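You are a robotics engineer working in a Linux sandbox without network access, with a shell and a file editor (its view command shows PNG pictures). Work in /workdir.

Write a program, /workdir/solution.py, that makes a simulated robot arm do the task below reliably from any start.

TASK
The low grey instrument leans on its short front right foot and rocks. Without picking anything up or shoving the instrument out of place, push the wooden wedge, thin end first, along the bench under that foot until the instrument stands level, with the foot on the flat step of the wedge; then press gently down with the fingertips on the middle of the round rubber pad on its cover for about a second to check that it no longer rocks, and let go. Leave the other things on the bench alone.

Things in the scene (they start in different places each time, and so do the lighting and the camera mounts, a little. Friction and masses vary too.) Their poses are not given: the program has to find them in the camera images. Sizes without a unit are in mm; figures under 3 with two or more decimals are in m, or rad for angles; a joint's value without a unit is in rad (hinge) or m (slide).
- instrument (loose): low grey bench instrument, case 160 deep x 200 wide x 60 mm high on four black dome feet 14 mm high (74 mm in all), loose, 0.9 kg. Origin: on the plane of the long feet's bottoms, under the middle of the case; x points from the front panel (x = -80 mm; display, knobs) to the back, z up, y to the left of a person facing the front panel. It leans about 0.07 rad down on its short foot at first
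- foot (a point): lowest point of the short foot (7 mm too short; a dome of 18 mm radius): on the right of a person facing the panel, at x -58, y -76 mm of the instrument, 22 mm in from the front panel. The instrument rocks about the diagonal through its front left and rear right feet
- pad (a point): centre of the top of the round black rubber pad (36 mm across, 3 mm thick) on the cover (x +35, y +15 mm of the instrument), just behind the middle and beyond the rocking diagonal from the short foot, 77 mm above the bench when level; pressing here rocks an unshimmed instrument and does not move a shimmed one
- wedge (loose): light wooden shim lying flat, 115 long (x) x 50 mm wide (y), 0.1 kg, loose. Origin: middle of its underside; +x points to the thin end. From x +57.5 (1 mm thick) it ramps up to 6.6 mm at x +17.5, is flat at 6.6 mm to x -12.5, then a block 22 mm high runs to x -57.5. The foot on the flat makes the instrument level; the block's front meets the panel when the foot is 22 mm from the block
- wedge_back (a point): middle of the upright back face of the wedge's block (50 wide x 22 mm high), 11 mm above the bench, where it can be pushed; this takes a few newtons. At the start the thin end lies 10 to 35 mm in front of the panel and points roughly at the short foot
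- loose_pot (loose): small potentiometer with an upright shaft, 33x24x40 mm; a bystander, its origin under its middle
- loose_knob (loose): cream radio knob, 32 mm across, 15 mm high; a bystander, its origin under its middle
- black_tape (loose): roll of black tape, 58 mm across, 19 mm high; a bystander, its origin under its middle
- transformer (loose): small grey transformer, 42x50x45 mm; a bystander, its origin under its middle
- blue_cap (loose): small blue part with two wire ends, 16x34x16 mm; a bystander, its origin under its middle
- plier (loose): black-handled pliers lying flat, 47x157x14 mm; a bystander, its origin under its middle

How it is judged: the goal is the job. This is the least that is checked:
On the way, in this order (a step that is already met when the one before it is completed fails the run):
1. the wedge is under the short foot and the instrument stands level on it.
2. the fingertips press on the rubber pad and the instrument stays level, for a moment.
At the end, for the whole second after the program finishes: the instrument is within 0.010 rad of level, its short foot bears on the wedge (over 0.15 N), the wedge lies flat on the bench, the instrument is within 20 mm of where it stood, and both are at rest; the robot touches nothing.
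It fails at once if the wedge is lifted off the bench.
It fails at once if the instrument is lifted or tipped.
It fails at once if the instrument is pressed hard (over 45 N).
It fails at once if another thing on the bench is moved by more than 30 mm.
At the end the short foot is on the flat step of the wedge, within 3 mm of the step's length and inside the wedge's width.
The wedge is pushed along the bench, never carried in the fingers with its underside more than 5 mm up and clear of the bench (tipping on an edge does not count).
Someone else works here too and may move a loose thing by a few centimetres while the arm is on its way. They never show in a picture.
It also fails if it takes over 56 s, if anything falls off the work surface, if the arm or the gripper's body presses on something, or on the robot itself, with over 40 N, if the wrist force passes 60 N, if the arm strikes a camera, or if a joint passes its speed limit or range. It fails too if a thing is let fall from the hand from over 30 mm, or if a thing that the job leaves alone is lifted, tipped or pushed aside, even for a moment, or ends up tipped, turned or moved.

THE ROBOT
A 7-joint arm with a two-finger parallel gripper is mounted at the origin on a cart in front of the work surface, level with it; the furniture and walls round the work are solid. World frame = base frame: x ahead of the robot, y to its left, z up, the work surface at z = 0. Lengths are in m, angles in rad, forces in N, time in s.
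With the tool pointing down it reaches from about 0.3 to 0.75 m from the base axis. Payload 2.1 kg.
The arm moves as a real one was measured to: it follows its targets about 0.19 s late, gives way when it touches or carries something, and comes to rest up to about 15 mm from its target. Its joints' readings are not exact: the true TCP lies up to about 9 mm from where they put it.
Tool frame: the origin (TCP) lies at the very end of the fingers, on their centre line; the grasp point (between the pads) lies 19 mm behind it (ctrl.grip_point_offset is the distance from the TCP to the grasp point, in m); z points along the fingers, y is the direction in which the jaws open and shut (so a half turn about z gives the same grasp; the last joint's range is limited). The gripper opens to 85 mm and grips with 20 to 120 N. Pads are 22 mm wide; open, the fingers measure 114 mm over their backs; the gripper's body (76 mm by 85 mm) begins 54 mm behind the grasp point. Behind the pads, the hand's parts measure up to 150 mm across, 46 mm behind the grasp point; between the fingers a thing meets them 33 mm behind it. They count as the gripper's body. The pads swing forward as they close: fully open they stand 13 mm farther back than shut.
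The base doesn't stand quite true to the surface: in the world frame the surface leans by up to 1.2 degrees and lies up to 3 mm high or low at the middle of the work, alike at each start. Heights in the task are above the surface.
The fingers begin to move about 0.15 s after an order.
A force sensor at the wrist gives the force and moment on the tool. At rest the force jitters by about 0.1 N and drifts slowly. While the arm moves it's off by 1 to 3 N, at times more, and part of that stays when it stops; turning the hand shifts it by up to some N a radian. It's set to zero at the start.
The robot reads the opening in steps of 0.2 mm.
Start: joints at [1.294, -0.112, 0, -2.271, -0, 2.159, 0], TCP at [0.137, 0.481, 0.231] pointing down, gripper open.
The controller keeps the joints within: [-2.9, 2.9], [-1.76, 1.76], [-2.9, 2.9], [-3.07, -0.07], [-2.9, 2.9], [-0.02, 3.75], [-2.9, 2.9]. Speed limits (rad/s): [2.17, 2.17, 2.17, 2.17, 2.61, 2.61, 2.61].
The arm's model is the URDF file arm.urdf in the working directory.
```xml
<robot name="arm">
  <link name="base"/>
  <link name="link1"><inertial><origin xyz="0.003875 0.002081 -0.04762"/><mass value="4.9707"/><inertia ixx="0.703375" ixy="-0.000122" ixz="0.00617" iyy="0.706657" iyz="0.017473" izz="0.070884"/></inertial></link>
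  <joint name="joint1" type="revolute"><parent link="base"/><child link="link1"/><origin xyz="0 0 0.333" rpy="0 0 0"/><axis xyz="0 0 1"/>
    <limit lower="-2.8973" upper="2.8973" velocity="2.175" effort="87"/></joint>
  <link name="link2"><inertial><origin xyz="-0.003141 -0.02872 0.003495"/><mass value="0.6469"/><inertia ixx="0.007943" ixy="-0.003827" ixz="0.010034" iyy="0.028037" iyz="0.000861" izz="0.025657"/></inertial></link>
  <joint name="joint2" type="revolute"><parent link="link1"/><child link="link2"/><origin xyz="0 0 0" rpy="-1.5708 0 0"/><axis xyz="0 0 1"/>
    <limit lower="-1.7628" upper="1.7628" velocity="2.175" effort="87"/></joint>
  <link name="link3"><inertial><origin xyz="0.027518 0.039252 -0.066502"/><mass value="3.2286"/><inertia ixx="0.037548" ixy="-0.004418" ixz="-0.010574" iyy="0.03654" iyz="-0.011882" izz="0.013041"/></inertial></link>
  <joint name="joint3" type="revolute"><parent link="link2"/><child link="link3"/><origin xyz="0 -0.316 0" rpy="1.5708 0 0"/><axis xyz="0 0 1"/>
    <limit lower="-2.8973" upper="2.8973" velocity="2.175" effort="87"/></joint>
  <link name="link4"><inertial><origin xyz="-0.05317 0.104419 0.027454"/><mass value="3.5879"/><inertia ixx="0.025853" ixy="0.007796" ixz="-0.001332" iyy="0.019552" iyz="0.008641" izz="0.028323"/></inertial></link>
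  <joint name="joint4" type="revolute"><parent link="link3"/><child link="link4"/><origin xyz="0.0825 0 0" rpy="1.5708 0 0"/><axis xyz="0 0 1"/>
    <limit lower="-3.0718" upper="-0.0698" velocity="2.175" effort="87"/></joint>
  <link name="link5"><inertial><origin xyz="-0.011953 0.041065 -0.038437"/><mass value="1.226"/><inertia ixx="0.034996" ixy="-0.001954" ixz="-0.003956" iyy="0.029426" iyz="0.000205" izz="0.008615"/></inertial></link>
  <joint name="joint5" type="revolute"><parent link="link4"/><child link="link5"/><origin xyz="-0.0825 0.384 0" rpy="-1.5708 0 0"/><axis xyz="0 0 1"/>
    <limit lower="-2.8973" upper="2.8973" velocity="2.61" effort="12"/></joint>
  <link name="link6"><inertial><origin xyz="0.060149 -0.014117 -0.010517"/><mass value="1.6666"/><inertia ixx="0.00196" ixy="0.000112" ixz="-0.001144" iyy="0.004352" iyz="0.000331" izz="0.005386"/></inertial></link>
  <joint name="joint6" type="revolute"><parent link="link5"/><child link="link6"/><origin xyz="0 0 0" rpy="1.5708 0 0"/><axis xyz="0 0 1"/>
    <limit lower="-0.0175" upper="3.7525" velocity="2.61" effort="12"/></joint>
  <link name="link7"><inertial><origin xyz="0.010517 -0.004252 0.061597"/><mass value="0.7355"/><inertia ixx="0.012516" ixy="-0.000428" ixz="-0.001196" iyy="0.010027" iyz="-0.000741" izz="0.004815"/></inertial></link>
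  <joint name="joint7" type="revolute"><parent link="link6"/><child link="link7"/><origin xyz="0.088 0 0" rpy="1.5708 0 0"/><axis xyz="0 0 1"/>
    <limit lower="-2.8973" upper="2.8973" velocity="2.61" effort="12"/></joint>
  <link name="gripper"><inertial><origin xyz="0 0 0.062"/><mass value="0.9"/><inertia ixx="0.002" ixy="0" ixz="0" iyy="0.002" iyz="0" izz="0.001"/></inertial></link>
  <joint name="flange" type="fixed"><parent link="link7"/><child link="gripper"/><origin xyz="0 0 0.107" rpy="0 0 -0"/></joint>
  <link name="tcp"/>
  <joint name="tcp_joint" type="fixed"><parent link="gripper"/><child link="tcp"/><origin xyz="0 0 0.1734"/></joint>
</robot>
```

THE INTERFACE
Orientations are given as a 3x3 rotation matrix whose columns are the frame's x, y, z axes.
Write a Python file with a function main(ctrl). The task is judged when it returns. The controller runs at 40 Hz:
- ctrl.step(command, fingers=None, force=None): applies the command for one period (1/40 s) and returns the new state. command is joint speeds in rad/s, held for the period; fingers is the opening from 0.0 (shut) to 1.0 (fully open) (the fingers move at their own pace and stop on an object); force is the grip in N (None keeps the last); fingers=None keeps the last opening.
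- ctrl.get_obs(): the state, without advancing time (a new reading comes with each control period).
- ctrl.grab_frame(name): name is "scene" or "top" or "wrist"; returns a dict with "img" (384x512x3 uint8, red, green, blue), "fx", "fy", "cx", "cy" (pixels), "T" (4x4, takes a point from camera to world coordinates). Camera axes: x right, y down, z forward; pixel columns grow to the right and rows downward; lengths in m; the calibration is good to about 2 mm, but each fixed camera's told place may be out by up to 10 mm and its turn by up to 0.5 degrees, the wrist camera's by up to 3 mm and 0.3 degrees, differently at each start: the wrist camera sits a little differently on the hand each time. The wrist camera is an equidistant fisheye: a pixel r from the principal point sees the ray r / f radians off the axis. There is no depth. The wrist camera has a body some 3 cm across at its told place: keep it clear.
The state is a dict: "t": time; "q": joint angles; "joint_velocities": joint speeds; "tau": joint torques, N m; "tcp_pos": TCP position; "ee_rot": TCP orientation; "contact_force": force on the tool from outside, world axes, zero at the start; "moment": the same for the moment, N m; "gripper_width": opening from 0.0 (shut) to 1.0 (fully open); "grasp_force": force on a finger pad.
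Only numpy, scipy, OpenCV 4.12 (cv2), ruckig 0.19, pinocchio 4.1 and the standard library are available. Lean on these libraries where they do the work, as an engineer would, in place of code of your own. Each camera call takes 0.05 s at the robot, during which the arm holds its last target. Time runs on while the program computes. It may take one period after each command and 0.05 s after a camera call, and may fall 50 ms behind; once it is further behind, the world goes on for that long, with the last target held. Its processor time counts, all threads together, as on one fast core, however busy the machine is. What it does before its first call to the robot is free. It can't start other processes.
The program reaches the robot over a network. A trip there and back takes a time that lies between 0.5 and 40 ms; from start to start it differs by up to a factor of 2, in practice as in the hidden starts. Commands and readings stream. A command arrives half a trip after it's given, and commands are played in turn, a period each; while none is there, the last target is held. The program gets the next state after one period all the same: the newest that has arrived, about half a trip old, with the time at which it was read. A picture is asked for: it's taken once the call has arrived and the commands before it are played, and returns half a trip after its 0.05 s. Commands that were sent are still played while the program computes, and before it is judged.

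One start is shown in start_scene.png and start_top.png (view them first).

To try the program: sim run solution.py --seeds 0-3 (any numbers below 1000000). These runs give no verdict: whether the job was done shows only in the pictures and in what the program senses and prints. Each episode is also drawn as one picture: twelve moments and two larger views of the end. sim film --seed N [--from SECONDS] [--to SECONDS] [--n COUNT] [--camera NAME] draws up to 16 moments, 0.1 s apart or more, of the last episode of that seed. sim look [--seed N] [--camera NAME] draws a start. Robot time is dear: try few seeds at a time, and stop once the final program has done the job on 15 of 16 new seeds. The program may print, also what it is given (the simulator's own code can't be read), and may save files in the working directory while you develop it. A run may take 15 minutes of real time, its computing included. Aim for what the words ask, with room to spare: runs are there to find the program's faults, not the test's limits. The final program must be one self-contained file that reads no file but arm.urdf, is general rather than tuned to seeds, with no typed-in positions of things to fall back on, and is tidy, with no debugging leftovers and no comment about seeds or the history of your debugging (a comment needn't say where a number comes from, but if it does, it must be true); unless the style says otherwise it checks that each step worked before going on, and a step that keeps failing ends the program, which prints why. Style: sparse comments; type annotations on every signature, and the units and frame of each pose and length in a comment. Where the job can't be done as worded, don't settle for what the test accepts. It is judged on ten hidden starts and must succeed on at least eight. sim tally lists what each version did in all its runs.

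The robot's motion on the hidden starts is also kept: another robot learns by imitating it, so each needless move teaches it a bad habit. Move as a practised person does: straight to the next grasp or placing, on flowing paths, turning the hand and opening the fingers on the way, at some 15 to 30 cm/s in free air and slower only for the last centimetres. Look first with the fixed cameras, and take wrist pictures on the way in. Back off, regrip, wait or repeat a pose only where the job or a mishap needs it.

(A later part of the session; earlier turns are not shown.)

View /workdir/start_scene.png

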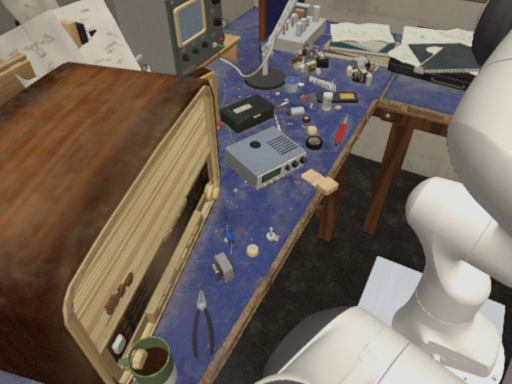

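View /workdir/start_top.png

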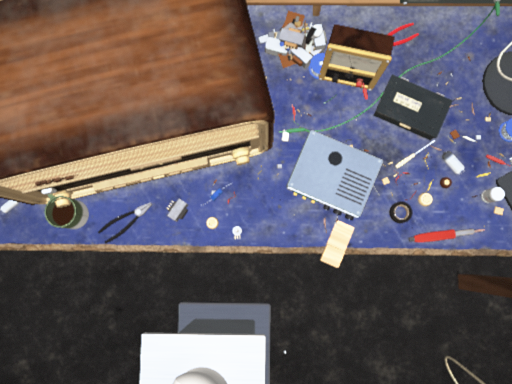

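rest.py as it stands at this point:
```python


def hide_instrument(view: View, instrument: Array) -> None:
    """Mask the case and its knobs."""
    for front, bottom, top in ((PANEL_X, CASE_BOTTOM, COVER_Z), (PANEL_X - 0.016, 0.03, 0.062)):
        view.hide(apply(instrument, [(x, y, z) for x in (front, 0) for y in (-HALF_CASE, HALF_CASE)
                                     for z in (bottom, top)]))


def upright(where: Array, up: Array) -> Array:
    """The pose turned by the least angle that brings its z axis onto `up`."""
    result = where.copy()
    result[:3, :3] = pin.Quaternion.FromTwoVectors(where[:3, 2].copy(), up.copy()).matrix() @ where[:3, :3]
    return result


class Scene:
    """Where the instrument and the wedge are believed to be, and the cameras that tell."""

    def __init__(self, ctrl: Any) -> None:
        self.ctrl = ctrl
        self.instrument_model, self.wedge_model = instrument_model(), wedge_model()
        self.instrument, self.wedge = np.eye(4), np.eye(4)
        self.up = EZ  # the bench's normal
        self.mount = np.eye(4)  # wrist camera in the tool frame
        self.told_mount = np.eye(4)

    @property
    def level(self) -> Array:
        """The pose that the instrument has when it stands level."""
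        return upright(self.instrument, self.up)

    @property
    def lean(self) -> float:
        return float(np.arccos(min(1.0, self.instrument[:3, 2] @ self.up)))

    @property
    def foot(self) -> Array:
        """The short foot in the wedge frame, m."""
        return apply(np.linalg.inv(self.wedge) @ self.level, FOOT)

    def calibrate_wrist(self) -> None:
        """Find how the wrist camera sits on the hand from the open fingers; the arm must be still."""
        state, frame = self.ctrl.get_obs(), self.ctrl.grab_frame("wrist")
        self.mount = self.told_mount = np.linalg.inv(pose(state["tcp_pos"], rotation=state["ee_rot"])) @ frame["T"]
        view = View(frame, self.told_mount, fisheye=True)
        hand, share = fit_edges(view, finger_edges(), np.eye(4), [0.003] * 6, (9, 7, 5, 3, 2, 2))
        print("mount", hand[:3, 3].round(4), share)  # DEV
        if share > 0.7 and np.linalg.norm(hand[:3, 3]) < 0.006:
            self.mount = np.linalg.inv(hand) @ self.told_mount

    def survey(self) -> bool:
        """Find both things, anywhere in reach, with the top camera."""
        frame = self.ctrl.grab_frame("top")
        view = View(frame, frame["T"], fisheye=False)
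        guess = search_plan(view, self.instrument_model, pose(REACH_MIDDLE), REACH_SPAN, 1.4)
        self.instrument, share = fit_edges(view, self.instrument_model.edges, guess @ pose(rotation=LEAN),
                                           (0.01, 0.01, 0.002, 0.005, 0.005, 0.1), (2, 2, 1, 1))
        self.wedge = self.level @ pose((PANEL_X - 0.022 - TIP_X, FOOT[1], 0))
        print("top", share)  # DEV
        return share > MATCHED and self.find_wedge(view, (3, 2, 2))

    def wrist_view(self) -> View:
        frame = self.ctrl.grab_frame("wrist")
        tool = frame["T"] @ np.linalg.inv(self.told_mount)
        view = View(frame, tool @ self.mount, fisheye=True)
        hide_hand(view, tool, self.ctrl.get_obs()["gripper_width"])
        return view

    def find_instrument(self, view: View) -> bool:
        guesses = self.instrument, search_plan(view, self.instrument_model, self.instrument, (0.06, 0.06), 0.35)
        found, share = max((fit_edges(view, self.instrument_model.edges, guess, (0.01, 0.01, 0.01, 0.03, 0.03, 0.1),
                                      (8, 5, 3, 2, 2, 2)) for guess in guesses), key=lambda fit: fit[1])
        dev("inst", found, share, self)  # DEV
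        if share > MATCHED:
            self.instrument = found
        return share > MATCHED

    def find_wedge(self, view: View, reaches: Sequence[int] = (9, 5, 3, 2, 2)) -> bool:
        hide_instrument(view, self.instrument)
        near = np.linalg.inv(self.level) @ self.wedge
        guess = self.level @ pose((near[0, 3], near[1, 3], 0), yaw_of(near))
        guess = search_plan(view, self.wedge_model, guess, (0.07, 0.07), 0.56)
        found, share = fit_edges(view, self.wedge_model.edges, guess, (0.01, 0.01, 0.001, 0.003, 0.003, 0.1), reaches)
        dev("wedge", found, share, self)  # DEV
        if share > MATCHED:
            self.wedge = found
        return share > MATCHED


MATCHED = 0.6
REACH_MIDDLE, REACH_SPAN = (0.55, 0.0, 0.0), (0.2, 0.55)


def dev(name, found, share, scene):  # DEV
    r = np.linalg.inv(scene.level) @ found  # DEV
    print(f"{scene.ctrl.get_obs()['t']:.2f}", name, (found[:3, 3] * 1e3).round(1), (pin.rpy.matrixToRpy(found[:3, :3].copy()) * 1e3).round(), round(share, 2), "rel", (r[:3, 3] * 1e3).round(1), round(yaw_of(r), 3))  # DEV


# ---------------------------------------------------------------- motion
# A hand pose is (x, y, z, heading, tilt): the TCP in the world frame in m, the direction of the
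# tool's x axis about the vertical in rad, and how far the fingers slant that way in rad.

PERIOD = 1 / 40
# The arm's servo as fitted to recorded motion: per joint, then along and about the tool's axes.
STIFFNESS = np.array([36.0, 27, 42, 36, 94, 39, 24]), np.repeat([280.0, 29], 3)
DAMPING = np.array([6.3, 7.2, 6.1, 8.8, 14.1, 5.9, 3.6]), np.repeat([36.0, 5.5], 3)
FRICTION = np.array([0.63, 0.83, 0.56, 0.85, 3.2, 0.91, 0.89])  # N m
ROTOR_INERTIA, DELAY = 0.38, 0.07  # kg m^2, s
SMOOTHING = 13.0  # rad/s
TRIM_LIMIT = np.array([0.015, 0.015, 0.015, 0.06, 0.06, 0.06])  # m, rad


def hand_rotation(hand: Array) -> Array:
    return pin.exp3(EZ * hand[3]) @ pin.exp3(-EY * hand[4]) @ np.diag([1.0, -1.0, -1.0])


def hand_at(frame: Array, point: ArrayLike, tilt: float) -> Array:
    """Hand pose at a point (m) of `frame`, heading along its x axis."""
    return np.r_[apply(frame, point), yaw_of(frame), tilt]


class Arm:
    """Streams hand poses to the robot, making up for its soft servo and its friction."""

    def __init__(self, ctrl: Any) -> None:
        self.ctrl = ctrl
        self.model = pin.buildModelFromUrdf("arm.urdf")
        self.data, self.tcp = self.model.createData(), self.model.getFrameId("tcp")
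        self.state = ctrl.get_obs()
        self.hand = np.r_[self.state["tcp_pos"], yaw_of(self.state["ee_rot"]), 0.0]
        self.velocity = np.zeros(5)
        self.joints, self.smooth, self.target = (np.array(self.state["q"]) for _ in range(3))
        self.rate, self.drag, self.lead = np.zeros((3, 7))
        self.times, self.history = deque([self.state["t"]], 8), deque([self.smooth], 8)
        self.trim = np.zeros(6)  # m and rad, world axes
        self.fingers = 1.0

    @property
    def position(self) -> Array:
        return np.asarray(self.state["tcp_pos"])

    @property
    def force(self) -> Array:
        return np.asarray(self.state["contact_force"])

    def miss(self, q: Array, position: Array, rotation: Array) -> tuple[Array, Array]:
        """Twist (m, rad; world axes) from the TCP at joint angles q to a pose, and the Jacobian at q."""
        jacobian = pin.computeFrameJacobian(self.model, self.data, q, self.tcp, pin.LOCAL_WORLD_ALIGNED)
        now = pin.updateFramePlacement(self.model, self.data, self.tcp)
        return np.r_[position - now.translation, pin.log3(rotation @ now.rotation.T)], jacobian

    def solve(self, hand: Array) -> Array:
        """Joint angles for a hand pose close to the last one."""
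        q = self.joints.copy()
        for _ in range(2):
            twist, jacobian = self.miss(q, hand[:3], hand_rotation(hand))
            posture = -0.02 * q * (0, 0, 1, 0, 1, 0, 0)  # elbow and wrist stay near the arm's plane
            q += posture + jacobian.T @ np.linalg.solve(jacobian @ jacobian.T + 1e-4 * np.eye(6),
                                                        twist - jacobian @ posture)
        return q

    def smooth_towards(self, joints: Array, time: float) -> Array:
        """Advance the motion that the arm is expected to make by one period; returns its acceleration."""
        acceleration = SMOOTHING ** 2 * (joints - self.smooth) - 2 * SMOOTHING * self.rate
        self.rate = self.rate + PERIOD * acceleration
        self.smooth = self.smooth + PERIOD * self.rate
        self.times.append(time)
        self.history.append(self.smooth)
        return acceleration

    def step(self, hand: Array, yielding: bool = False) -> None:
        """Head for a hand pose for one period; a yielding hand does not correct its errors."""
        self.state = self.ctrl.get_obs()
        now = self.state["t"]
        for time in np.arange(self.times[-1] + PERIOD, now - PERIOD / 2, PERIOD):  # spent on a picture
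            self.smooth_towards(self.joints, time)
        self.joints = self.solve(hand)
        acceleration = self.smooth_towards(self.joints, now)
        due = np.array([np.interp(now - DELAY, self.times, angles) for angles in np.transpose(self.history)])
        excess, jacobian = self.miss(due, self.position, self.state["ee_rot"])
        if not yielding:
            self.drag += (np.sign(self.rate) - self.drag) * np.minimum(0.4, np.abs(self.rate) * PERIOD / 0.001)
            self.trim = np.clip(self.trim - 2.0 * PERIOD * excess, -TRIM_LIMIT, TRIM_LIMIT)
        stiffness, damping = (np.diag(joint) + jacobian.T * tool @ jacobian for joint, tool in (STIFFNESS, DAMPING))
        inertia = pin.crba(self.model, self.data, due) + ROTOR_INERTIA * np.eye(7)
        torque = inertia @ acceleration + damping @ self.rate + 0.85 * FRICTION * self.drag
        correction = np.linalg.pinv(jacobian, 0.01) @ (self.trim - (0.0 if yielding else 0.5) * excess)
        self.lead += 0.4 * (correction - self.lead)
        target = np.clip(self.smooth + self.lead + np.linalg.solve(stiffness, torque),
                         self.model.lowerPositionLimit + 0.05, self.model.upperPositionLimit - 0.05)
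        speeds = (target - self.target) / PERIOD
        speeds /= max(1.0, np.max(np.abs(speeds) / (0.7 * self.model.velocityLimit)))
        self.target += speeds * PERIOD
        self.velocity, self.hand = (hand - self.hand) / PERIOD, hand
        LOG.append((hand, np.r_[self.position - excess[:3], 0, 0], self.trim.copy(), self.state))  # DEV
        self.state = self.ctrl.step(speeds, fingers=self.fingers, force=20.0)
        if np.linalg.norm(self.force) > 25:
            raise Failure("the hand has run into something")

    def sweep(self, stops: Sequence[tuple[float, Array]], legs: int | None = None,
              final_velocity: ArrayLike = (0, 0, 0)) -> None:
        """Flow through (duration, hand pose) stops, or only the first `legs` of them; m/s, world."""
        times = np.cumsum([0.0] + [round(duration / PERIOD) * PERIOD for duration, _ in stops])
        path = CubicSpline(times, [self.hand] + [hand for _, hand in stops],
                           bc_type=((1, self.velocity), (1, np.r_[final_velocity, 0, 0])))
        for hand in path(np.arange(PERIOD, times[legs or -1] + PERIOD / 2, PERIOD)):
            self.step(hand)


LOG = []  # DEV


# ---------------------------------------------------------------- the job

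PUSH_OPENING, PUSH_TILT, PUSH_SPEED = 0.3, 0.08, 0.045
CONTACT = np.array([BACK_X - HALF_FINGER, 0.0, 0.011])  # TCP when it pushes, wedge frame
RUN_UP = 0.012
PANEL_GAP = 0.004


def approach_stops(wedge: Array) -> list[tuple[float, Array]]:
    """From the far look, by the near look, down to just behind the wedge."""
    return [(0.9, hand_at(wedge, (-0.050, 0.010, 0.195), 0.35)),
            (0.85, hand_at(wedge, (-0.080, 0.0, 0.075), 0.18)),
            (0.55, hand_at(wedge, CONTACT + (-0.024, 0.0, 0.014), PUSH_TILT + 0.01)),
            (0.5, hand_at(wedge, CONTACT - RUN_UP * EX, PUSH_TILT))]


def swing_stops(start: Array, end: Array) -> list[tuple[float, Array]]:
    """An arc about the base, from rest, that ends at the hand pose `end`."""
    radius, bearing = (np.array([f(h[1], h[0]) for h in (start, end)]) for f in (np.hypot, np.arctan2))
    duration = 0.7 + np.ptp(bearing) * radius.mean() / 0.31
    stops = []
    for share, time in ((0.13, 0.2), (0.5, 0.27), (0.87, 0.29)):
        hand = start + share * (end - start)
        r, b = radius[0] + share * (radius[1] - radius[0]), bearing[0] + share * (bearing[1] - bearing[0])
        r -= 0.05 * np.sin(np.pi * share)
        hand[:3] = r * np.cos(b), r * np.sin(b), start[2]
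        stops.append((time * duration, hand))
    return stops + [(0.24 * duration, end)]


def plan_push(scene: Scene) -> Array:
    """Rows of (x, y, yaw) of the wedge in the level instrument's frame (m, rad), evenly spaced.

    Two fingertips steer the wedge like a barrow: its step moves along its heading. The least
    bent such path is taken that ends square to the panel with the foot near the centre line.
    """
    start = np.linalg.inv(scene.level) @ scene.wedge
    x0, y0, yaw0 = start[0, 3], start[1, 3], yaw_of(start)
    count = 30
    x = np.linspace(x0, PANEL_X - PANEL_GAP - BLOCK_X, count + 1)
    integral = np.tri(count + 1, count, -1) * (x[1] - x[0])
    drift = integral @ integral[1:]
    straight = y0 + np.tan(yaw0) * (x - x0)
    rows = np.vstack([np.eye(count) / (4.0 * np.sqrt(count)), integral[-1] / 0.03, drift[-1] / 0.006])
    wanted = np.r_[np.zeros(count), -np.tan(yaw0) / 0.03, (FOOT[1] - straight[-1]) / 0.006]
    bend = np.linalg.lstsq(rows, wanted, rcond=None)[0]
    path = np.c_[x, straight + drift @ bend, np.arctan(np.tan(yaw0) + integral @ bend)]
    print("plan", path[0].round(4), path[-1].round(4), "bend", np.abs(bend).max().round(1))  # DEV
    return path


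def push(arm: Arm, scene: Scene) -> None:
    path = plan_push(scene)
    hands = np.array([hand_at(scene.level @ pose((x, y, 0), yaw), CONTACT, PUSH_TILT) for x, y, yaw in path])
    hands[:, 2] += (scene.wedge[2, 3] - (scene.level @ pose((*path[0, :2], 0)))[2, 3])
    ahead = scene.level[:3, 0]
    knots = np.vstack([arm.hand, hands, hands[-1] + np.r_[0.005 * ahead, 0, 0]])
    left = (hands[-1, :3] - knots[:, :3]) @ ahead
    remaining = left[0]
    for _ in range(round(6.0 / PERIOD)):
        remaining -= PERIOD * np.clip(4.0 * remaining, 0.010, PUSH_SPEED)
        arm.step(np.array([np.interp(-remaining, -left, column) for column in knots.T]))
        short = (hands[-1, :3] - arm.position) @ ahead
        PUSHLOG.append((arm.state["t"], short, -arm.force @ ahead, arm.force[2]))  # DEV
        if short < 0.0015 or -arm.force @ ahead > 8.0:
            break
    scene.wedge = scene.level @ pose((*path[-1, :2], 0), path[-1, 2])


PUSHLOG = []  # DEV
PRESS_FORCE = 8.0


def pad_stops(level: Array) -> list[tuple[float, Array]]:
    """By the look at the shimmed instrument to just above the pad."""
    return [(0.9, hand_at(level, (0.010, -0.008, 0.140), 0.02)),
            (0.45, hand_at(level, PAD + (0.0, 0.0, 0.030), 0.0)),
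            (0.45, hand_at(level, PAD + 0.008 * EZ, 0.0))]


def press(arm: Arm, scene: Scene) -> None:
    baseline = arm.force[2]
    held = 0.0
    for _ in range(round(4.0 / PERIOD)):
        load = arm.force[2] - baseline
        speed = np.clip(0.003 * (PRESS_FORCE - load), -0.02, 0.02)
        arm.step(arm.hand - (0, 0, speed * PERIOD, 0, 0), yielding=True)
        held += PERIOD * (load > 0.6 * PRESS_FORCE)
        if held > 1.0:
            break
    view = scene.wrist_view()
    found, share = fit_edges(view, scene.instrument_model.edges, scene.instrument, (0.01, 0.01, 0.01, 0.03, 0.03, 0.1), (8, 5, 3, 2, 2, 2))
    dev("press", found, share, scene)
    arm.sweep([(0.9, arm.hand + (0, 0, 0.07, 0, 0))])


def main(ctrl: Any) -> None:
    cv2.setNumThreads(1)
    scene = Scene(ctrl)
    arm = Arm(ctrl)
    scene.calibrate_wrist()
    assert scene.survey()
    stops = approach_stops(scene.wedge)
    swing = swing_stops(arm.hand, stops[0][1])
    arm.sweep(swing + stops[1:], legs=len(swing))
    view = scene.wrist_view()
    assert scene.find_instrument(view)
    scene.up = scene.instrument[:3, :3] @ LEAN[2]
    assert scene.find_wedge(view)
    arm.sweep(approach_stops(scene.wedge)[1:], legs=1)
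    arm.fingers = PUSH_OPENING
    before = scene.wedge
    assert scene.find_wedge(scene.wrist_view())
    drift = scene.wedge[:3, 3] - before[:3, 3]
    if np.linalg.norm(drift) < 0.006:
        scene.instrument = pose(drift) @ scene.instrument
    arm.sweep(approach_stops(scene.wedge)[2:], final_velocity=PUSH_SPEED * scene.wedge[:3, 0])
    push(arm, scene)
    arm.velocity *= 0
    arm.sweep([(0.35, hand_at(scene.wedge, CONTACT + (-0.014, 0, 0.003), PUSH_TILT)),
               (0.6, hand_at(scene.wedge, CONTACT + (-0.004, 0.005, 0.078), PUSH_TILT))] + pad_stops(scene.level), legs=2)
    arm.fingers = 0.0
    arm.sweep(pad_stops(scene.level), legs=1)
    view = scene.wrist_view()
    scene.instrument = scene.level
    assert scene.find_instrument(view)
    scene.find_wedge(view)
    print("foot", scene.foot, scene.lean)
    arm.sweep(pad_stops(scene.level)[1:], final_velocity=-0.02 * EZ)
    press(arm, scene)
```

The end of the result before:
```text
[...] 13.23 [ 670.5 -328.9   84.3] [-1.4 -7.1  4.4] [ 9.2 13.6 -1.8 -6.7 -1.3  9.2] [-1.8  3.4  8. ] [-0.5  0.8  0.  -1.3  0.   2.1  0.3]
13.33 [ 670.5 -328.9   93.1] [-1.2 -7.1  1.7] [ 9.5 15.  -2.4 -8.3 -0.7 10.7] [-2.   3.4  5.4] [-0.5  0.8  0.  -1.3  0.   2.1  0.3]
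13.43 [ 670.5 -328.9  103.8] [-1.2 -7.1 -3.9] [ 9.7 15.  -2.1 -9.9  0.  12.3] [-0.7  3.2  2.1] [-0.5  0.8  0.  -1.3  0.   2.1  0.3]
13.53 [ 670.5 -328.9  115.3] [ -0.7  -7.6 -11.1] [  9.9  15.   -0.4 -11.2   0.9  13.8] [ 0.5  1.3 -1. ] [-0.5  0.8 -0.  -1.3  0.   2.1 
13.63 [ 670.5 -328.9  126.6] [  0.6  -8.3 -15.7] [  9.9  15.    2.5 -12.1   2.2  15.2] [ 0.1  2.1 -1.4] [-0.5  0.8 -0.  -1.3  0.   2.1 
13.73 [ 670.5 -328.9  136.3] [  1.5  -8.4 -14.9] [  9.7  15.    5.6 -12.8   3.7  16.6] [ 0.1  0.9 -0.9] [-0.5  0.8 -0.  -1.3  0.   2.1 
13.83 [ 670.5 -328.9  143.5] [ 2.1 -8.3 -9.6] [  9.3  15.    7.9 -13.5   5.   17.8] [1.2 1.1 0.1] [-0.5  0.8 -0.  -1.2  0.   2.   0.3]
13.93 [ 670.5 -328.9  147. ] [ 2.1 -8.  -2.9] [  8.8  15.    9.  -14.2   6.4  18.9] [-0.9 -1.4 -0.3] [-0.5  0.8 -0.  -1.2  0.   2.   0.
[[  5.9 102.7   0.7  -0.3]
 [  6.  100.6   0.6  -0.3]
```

```bash
cd /workdir; cat > mock.py <<'E'
import numpy as np,pinocchio as pin,pickle,sys,types
m=pin.buildModelFromUrdf('arm.urdf');D=m.createData();fid=m.getFrameId('tcp')
class Mock:
    def __init__(s,q,fs=1.,delay=.03):
        s.q=q.copy();s.v=np.zeros(7);s.t=0;s.fs=fs;s.delay=delay;s.T=[0];s.Q=[q.copy()];s.z=np.zeros(7);s.fingers=1.
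    def adv(s,dt):
        h=.0025
        for _ in range(round(dt/h)):
            T=np.array(s.T[-8:]);Q=np.array(s.Q[-8:]);qt=np.array([np.interp(s.t-s.delay,T,c) for c in Q.T])
            J=pin.computeFrameJacobian(m,D,s.q,fid,pin.LOCAL_WORLD_ALIGNED).copy()
            K=np.diag([36.,27,42,36,94,39,24])+J.T*np.repeat([280.,29],3)@J;Dm=np.diag([6.3,7.2,6.1,8.8,14.1,5.9,3.6])+J.T*np.repeat([36,5.5],3)@J
            M=pin.crba(m,D,s.q)+.38*np.eye(7);f=s.fs*np.array([.63,.83,.56,.85,3.2,.91,.89]);c=f/np.maximum(abs(s.v),.002)
            s.v=np.linalg.solve(M+h*(Dm+np.diag(c)),M@s.v+h*(K@(qt-s.q)-np.array([0,-.9,0,.78,0,.3,0])));s.q=s.q+h*s.v;s.t+=h
    def get_obs(s):
        pin.framesForwardKinematics(m,D,s.q);M=D.oMf[fid]
        return dict(t=s.t,q=s.q.copy(),tcp_pos=M.translation.copy(),ee_rot=M.rotation.copy(),contact_force=np.zeros(3),gripper_width=s.fingers)
    def step(s,c,fingers=None,force=None):
        s.T+=[s.t+1e-6,s.t+.025];s.Q+=[s.Q[-1],s.Q[-1]+c*.025];s.adv(.025);s.fingers=fingers;return s.get_obs()
if __name__=='__main__':
  np.set_printoptions(precision=1,suppress=True,linewidth=190)
  src=open('vis.py').read()+open('rest.py').read()
  A='self.drag += (np.sign(self.rate) - self.drag) * np.minimum(0.4, np.abs(self.rate) * PERIOD / 0.001)'
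  for P,I,kd in ((.5,2,0),(1.2,3,0),(.5,2,2),(1.,2,2),(1.,2,5),(1.5,2,3),(2,3,3)):
    s=src.replace(A,f'u=self.rate-{kd}*np.linalg.pinv(jacobian,.01)@excess;self.drag += (np.sign(u) - self.drag) * np.minimum(0.4, np.abs(u) * PERIOD / 0.001)').replace('else 0.5) * excess',f'else {P}) * excess').replace('2.0 * PERIOD * excess',f'{I} * PERIOD * excess')
    S=types.ModuleType('S');sys.modules['S']=S;exec(s,S.__dict__)
    for fs,dl in ((1,.03),(1.3,.03),(.8,.07)):
      F,St,L,_=pickle.load(open('data/r_340666.pkl','rb'));c=Mock(F[0][1]['q'],fs,dl);arm=S.Arm(c);S.LOG.clear();t=L[0][3]['t']-.025
      for h,d,tr,o in L:
        if o['t']>11.7:break
        if o['t']-t>.04:c.adv(o['t']-t-.025)
        t=o['t'];arm.step(h)
      E=np.array([o['tcp_pos']-d[:3] for h,d,tr,o in S.LOG])*1e3;T=np.array([l[3]['t'] for l in L[:len(E)]]);V=np.diff(np.array(c.Q)[::2],axis=0)*40
      print(P,I,kd,fs,dl,'push',abs(E[(T>5.3)&(T<8.4)]).max(0),'all',abs(E).max(0),'pad',E[-12],E[-1],'cmd acc rms',round(np.diff(V,axis=0).std()*40,2))
E
python mock.py
```

```text
0.5 2 0 1 0.03 push [0.6 1.  2.2] all [4.4 2.3 6. ] pad [-1.3  0.9  0.3] [-0.8  1.  -0.2] cmd acc rms 2.95
0.5 2 0 1.3 0.03 push [1.5 2.2 2.1] all [4.3 3.3 6.4] pad [-1.7  1.2  1.2] [-0.7  1.2  0.2] cmd acc rms 2.95
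0.5 2 0 0.8 0.07 push [1.4 1.6 1.6] all [7.2 3.1 5.6] pad [ 1.5 -0.4 -0.5] [ 0.3  0.4 -1.6] cmd acc rms 2.98
1.2 3 0 1 0.03 push [0.8 1.4 2.3] all [4.  1.9 5.2] pad [ 0.5  0.8 -2.4] [-0.1  0.4  2.3] cmd acc rms 2.98
1.2 3 0 1.3 0.03 push [1.5 2.1 1.9] all [4.1 2.8 4.8] pad [ 0.6  1.  -1.3] [0.5 0.8 2.3] cmd acc rms 2.99
1.2 3 0 0.8 0.07 push [2.9 1.4 3.6] all [7.5 2.7 7.3] pad [ 1.8  0.8 -5.6] [ 0.7 -0.9 -1.1] cmd acc rms 3.03
0.5 2 2 1 0.03 push [0.6 1.1 2.3] all [4.4 2.4 6. ] pad [-1.1  0.8  0.3] [-0.6  0.8 -0.2] cmd acc rms 2.93
0.5 2 2 1.3 0.03 push [1.5 2.2 2.1] all [4.3 3.3 6.4] pad [-1.5  1.1  1.3] [-0.6  1.   0.1] cmd acc rms 2.95
0.5 2 2 0.8 0.07 push [1.5 1.4 1.6] all [7.3 3.3 5.6] pad [ 1.3 -0.1 -0.6] [ 0.2  0.3 -1.4] cmd acc rms 2.98
1.0 2 2 1 0.03 push [0.8 1.3 2. ] all [4.3 2.2 5.3] pad [ 0.1  0.7 -1.5] [-0.1  0.6  1.4] cmd acc rms 2.96
1.0 2 2 1.3 0.03 push [1.5 2.  1.8] all [4.2 3.  5. ] pad [ 0.   0.9 -0.4] [0.4 0.7 1.5] cmd acc rms 2.98
1.0 2 2 0.8 0.07 push [1.9 0.9 2.6] all [7.  3.1 6.1] pad [ 1.7  0.4 -3.4] [ 0.4 -0.7 -0.6] cmd acc rms 3.02
1.0 2 5 1 0.03 push [0.8 1.3 2. ] all [4.3 2.2 5.5] pad [ 0.2  0.6 -1.5] [0.2 0.1 1.6] cmd acc rms 3.0
1.0 2 5 1.3 0.03 push [1.5 2.  1.9] all [4.3 3.  5.1] pad [ 0.1  0.9 -0.4] [0.3 0.6 1.6] cmd acc rms 3.0
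1.0 2 5 0.8 0.07 push [1.8 1.  2.6] all [6.6 3.2 6.6] pad [ 1.3 -0.1 -3.7] [ 0.1 -0.8  0.9] cmd acc rms 3.06
1.5 2 3 1 0.03 push [1.1 1.  1.7] all [4.  2.1 5.2] pad [ 0.7  0.3 -1.2] [-0.5  0.5  1.8] cmd acc rms 3.01
1.5 2 3 1.3 0.03 push [1.5 1.8 1.6] all [4.1 2.7 4.9] pad [ 1.1  0.5 -0.2] [-0.2  0.6  2.3] cmd acc rms 3.01
1.5 2 3 0.8 0.07 push [2.3 1.9 3.2] all [ 5.4  3.1 10.8] pad [ 1.6 -0.9 -9.3] [ 1.2 -0.7  8.4] cmd acc rms 3.16
2 3 3 1 0.03 push [0.7 1.1 1.7] all [4.2 2.  5.7] pad [ 0.7 -0.9 -0.2] [-1.1  0.5  1.4] cmd acc rms 3.04
2 3 3 1.3 0.03 push [1.  1.4 2. ] all [4.1 2.5 5.5] pad [ 1.3 -0.6  0.8] [-0.8  0.6  1.3] cmd acc rms 3.05
2 3 3 0.8 0.07 push [ 65.5 104.8  85.9] all [ 80.9 116.3 107.4] pad [  14.    66.6 -107.4] [14.5 -8.2 65.1] cmd acc rms 8.31
```

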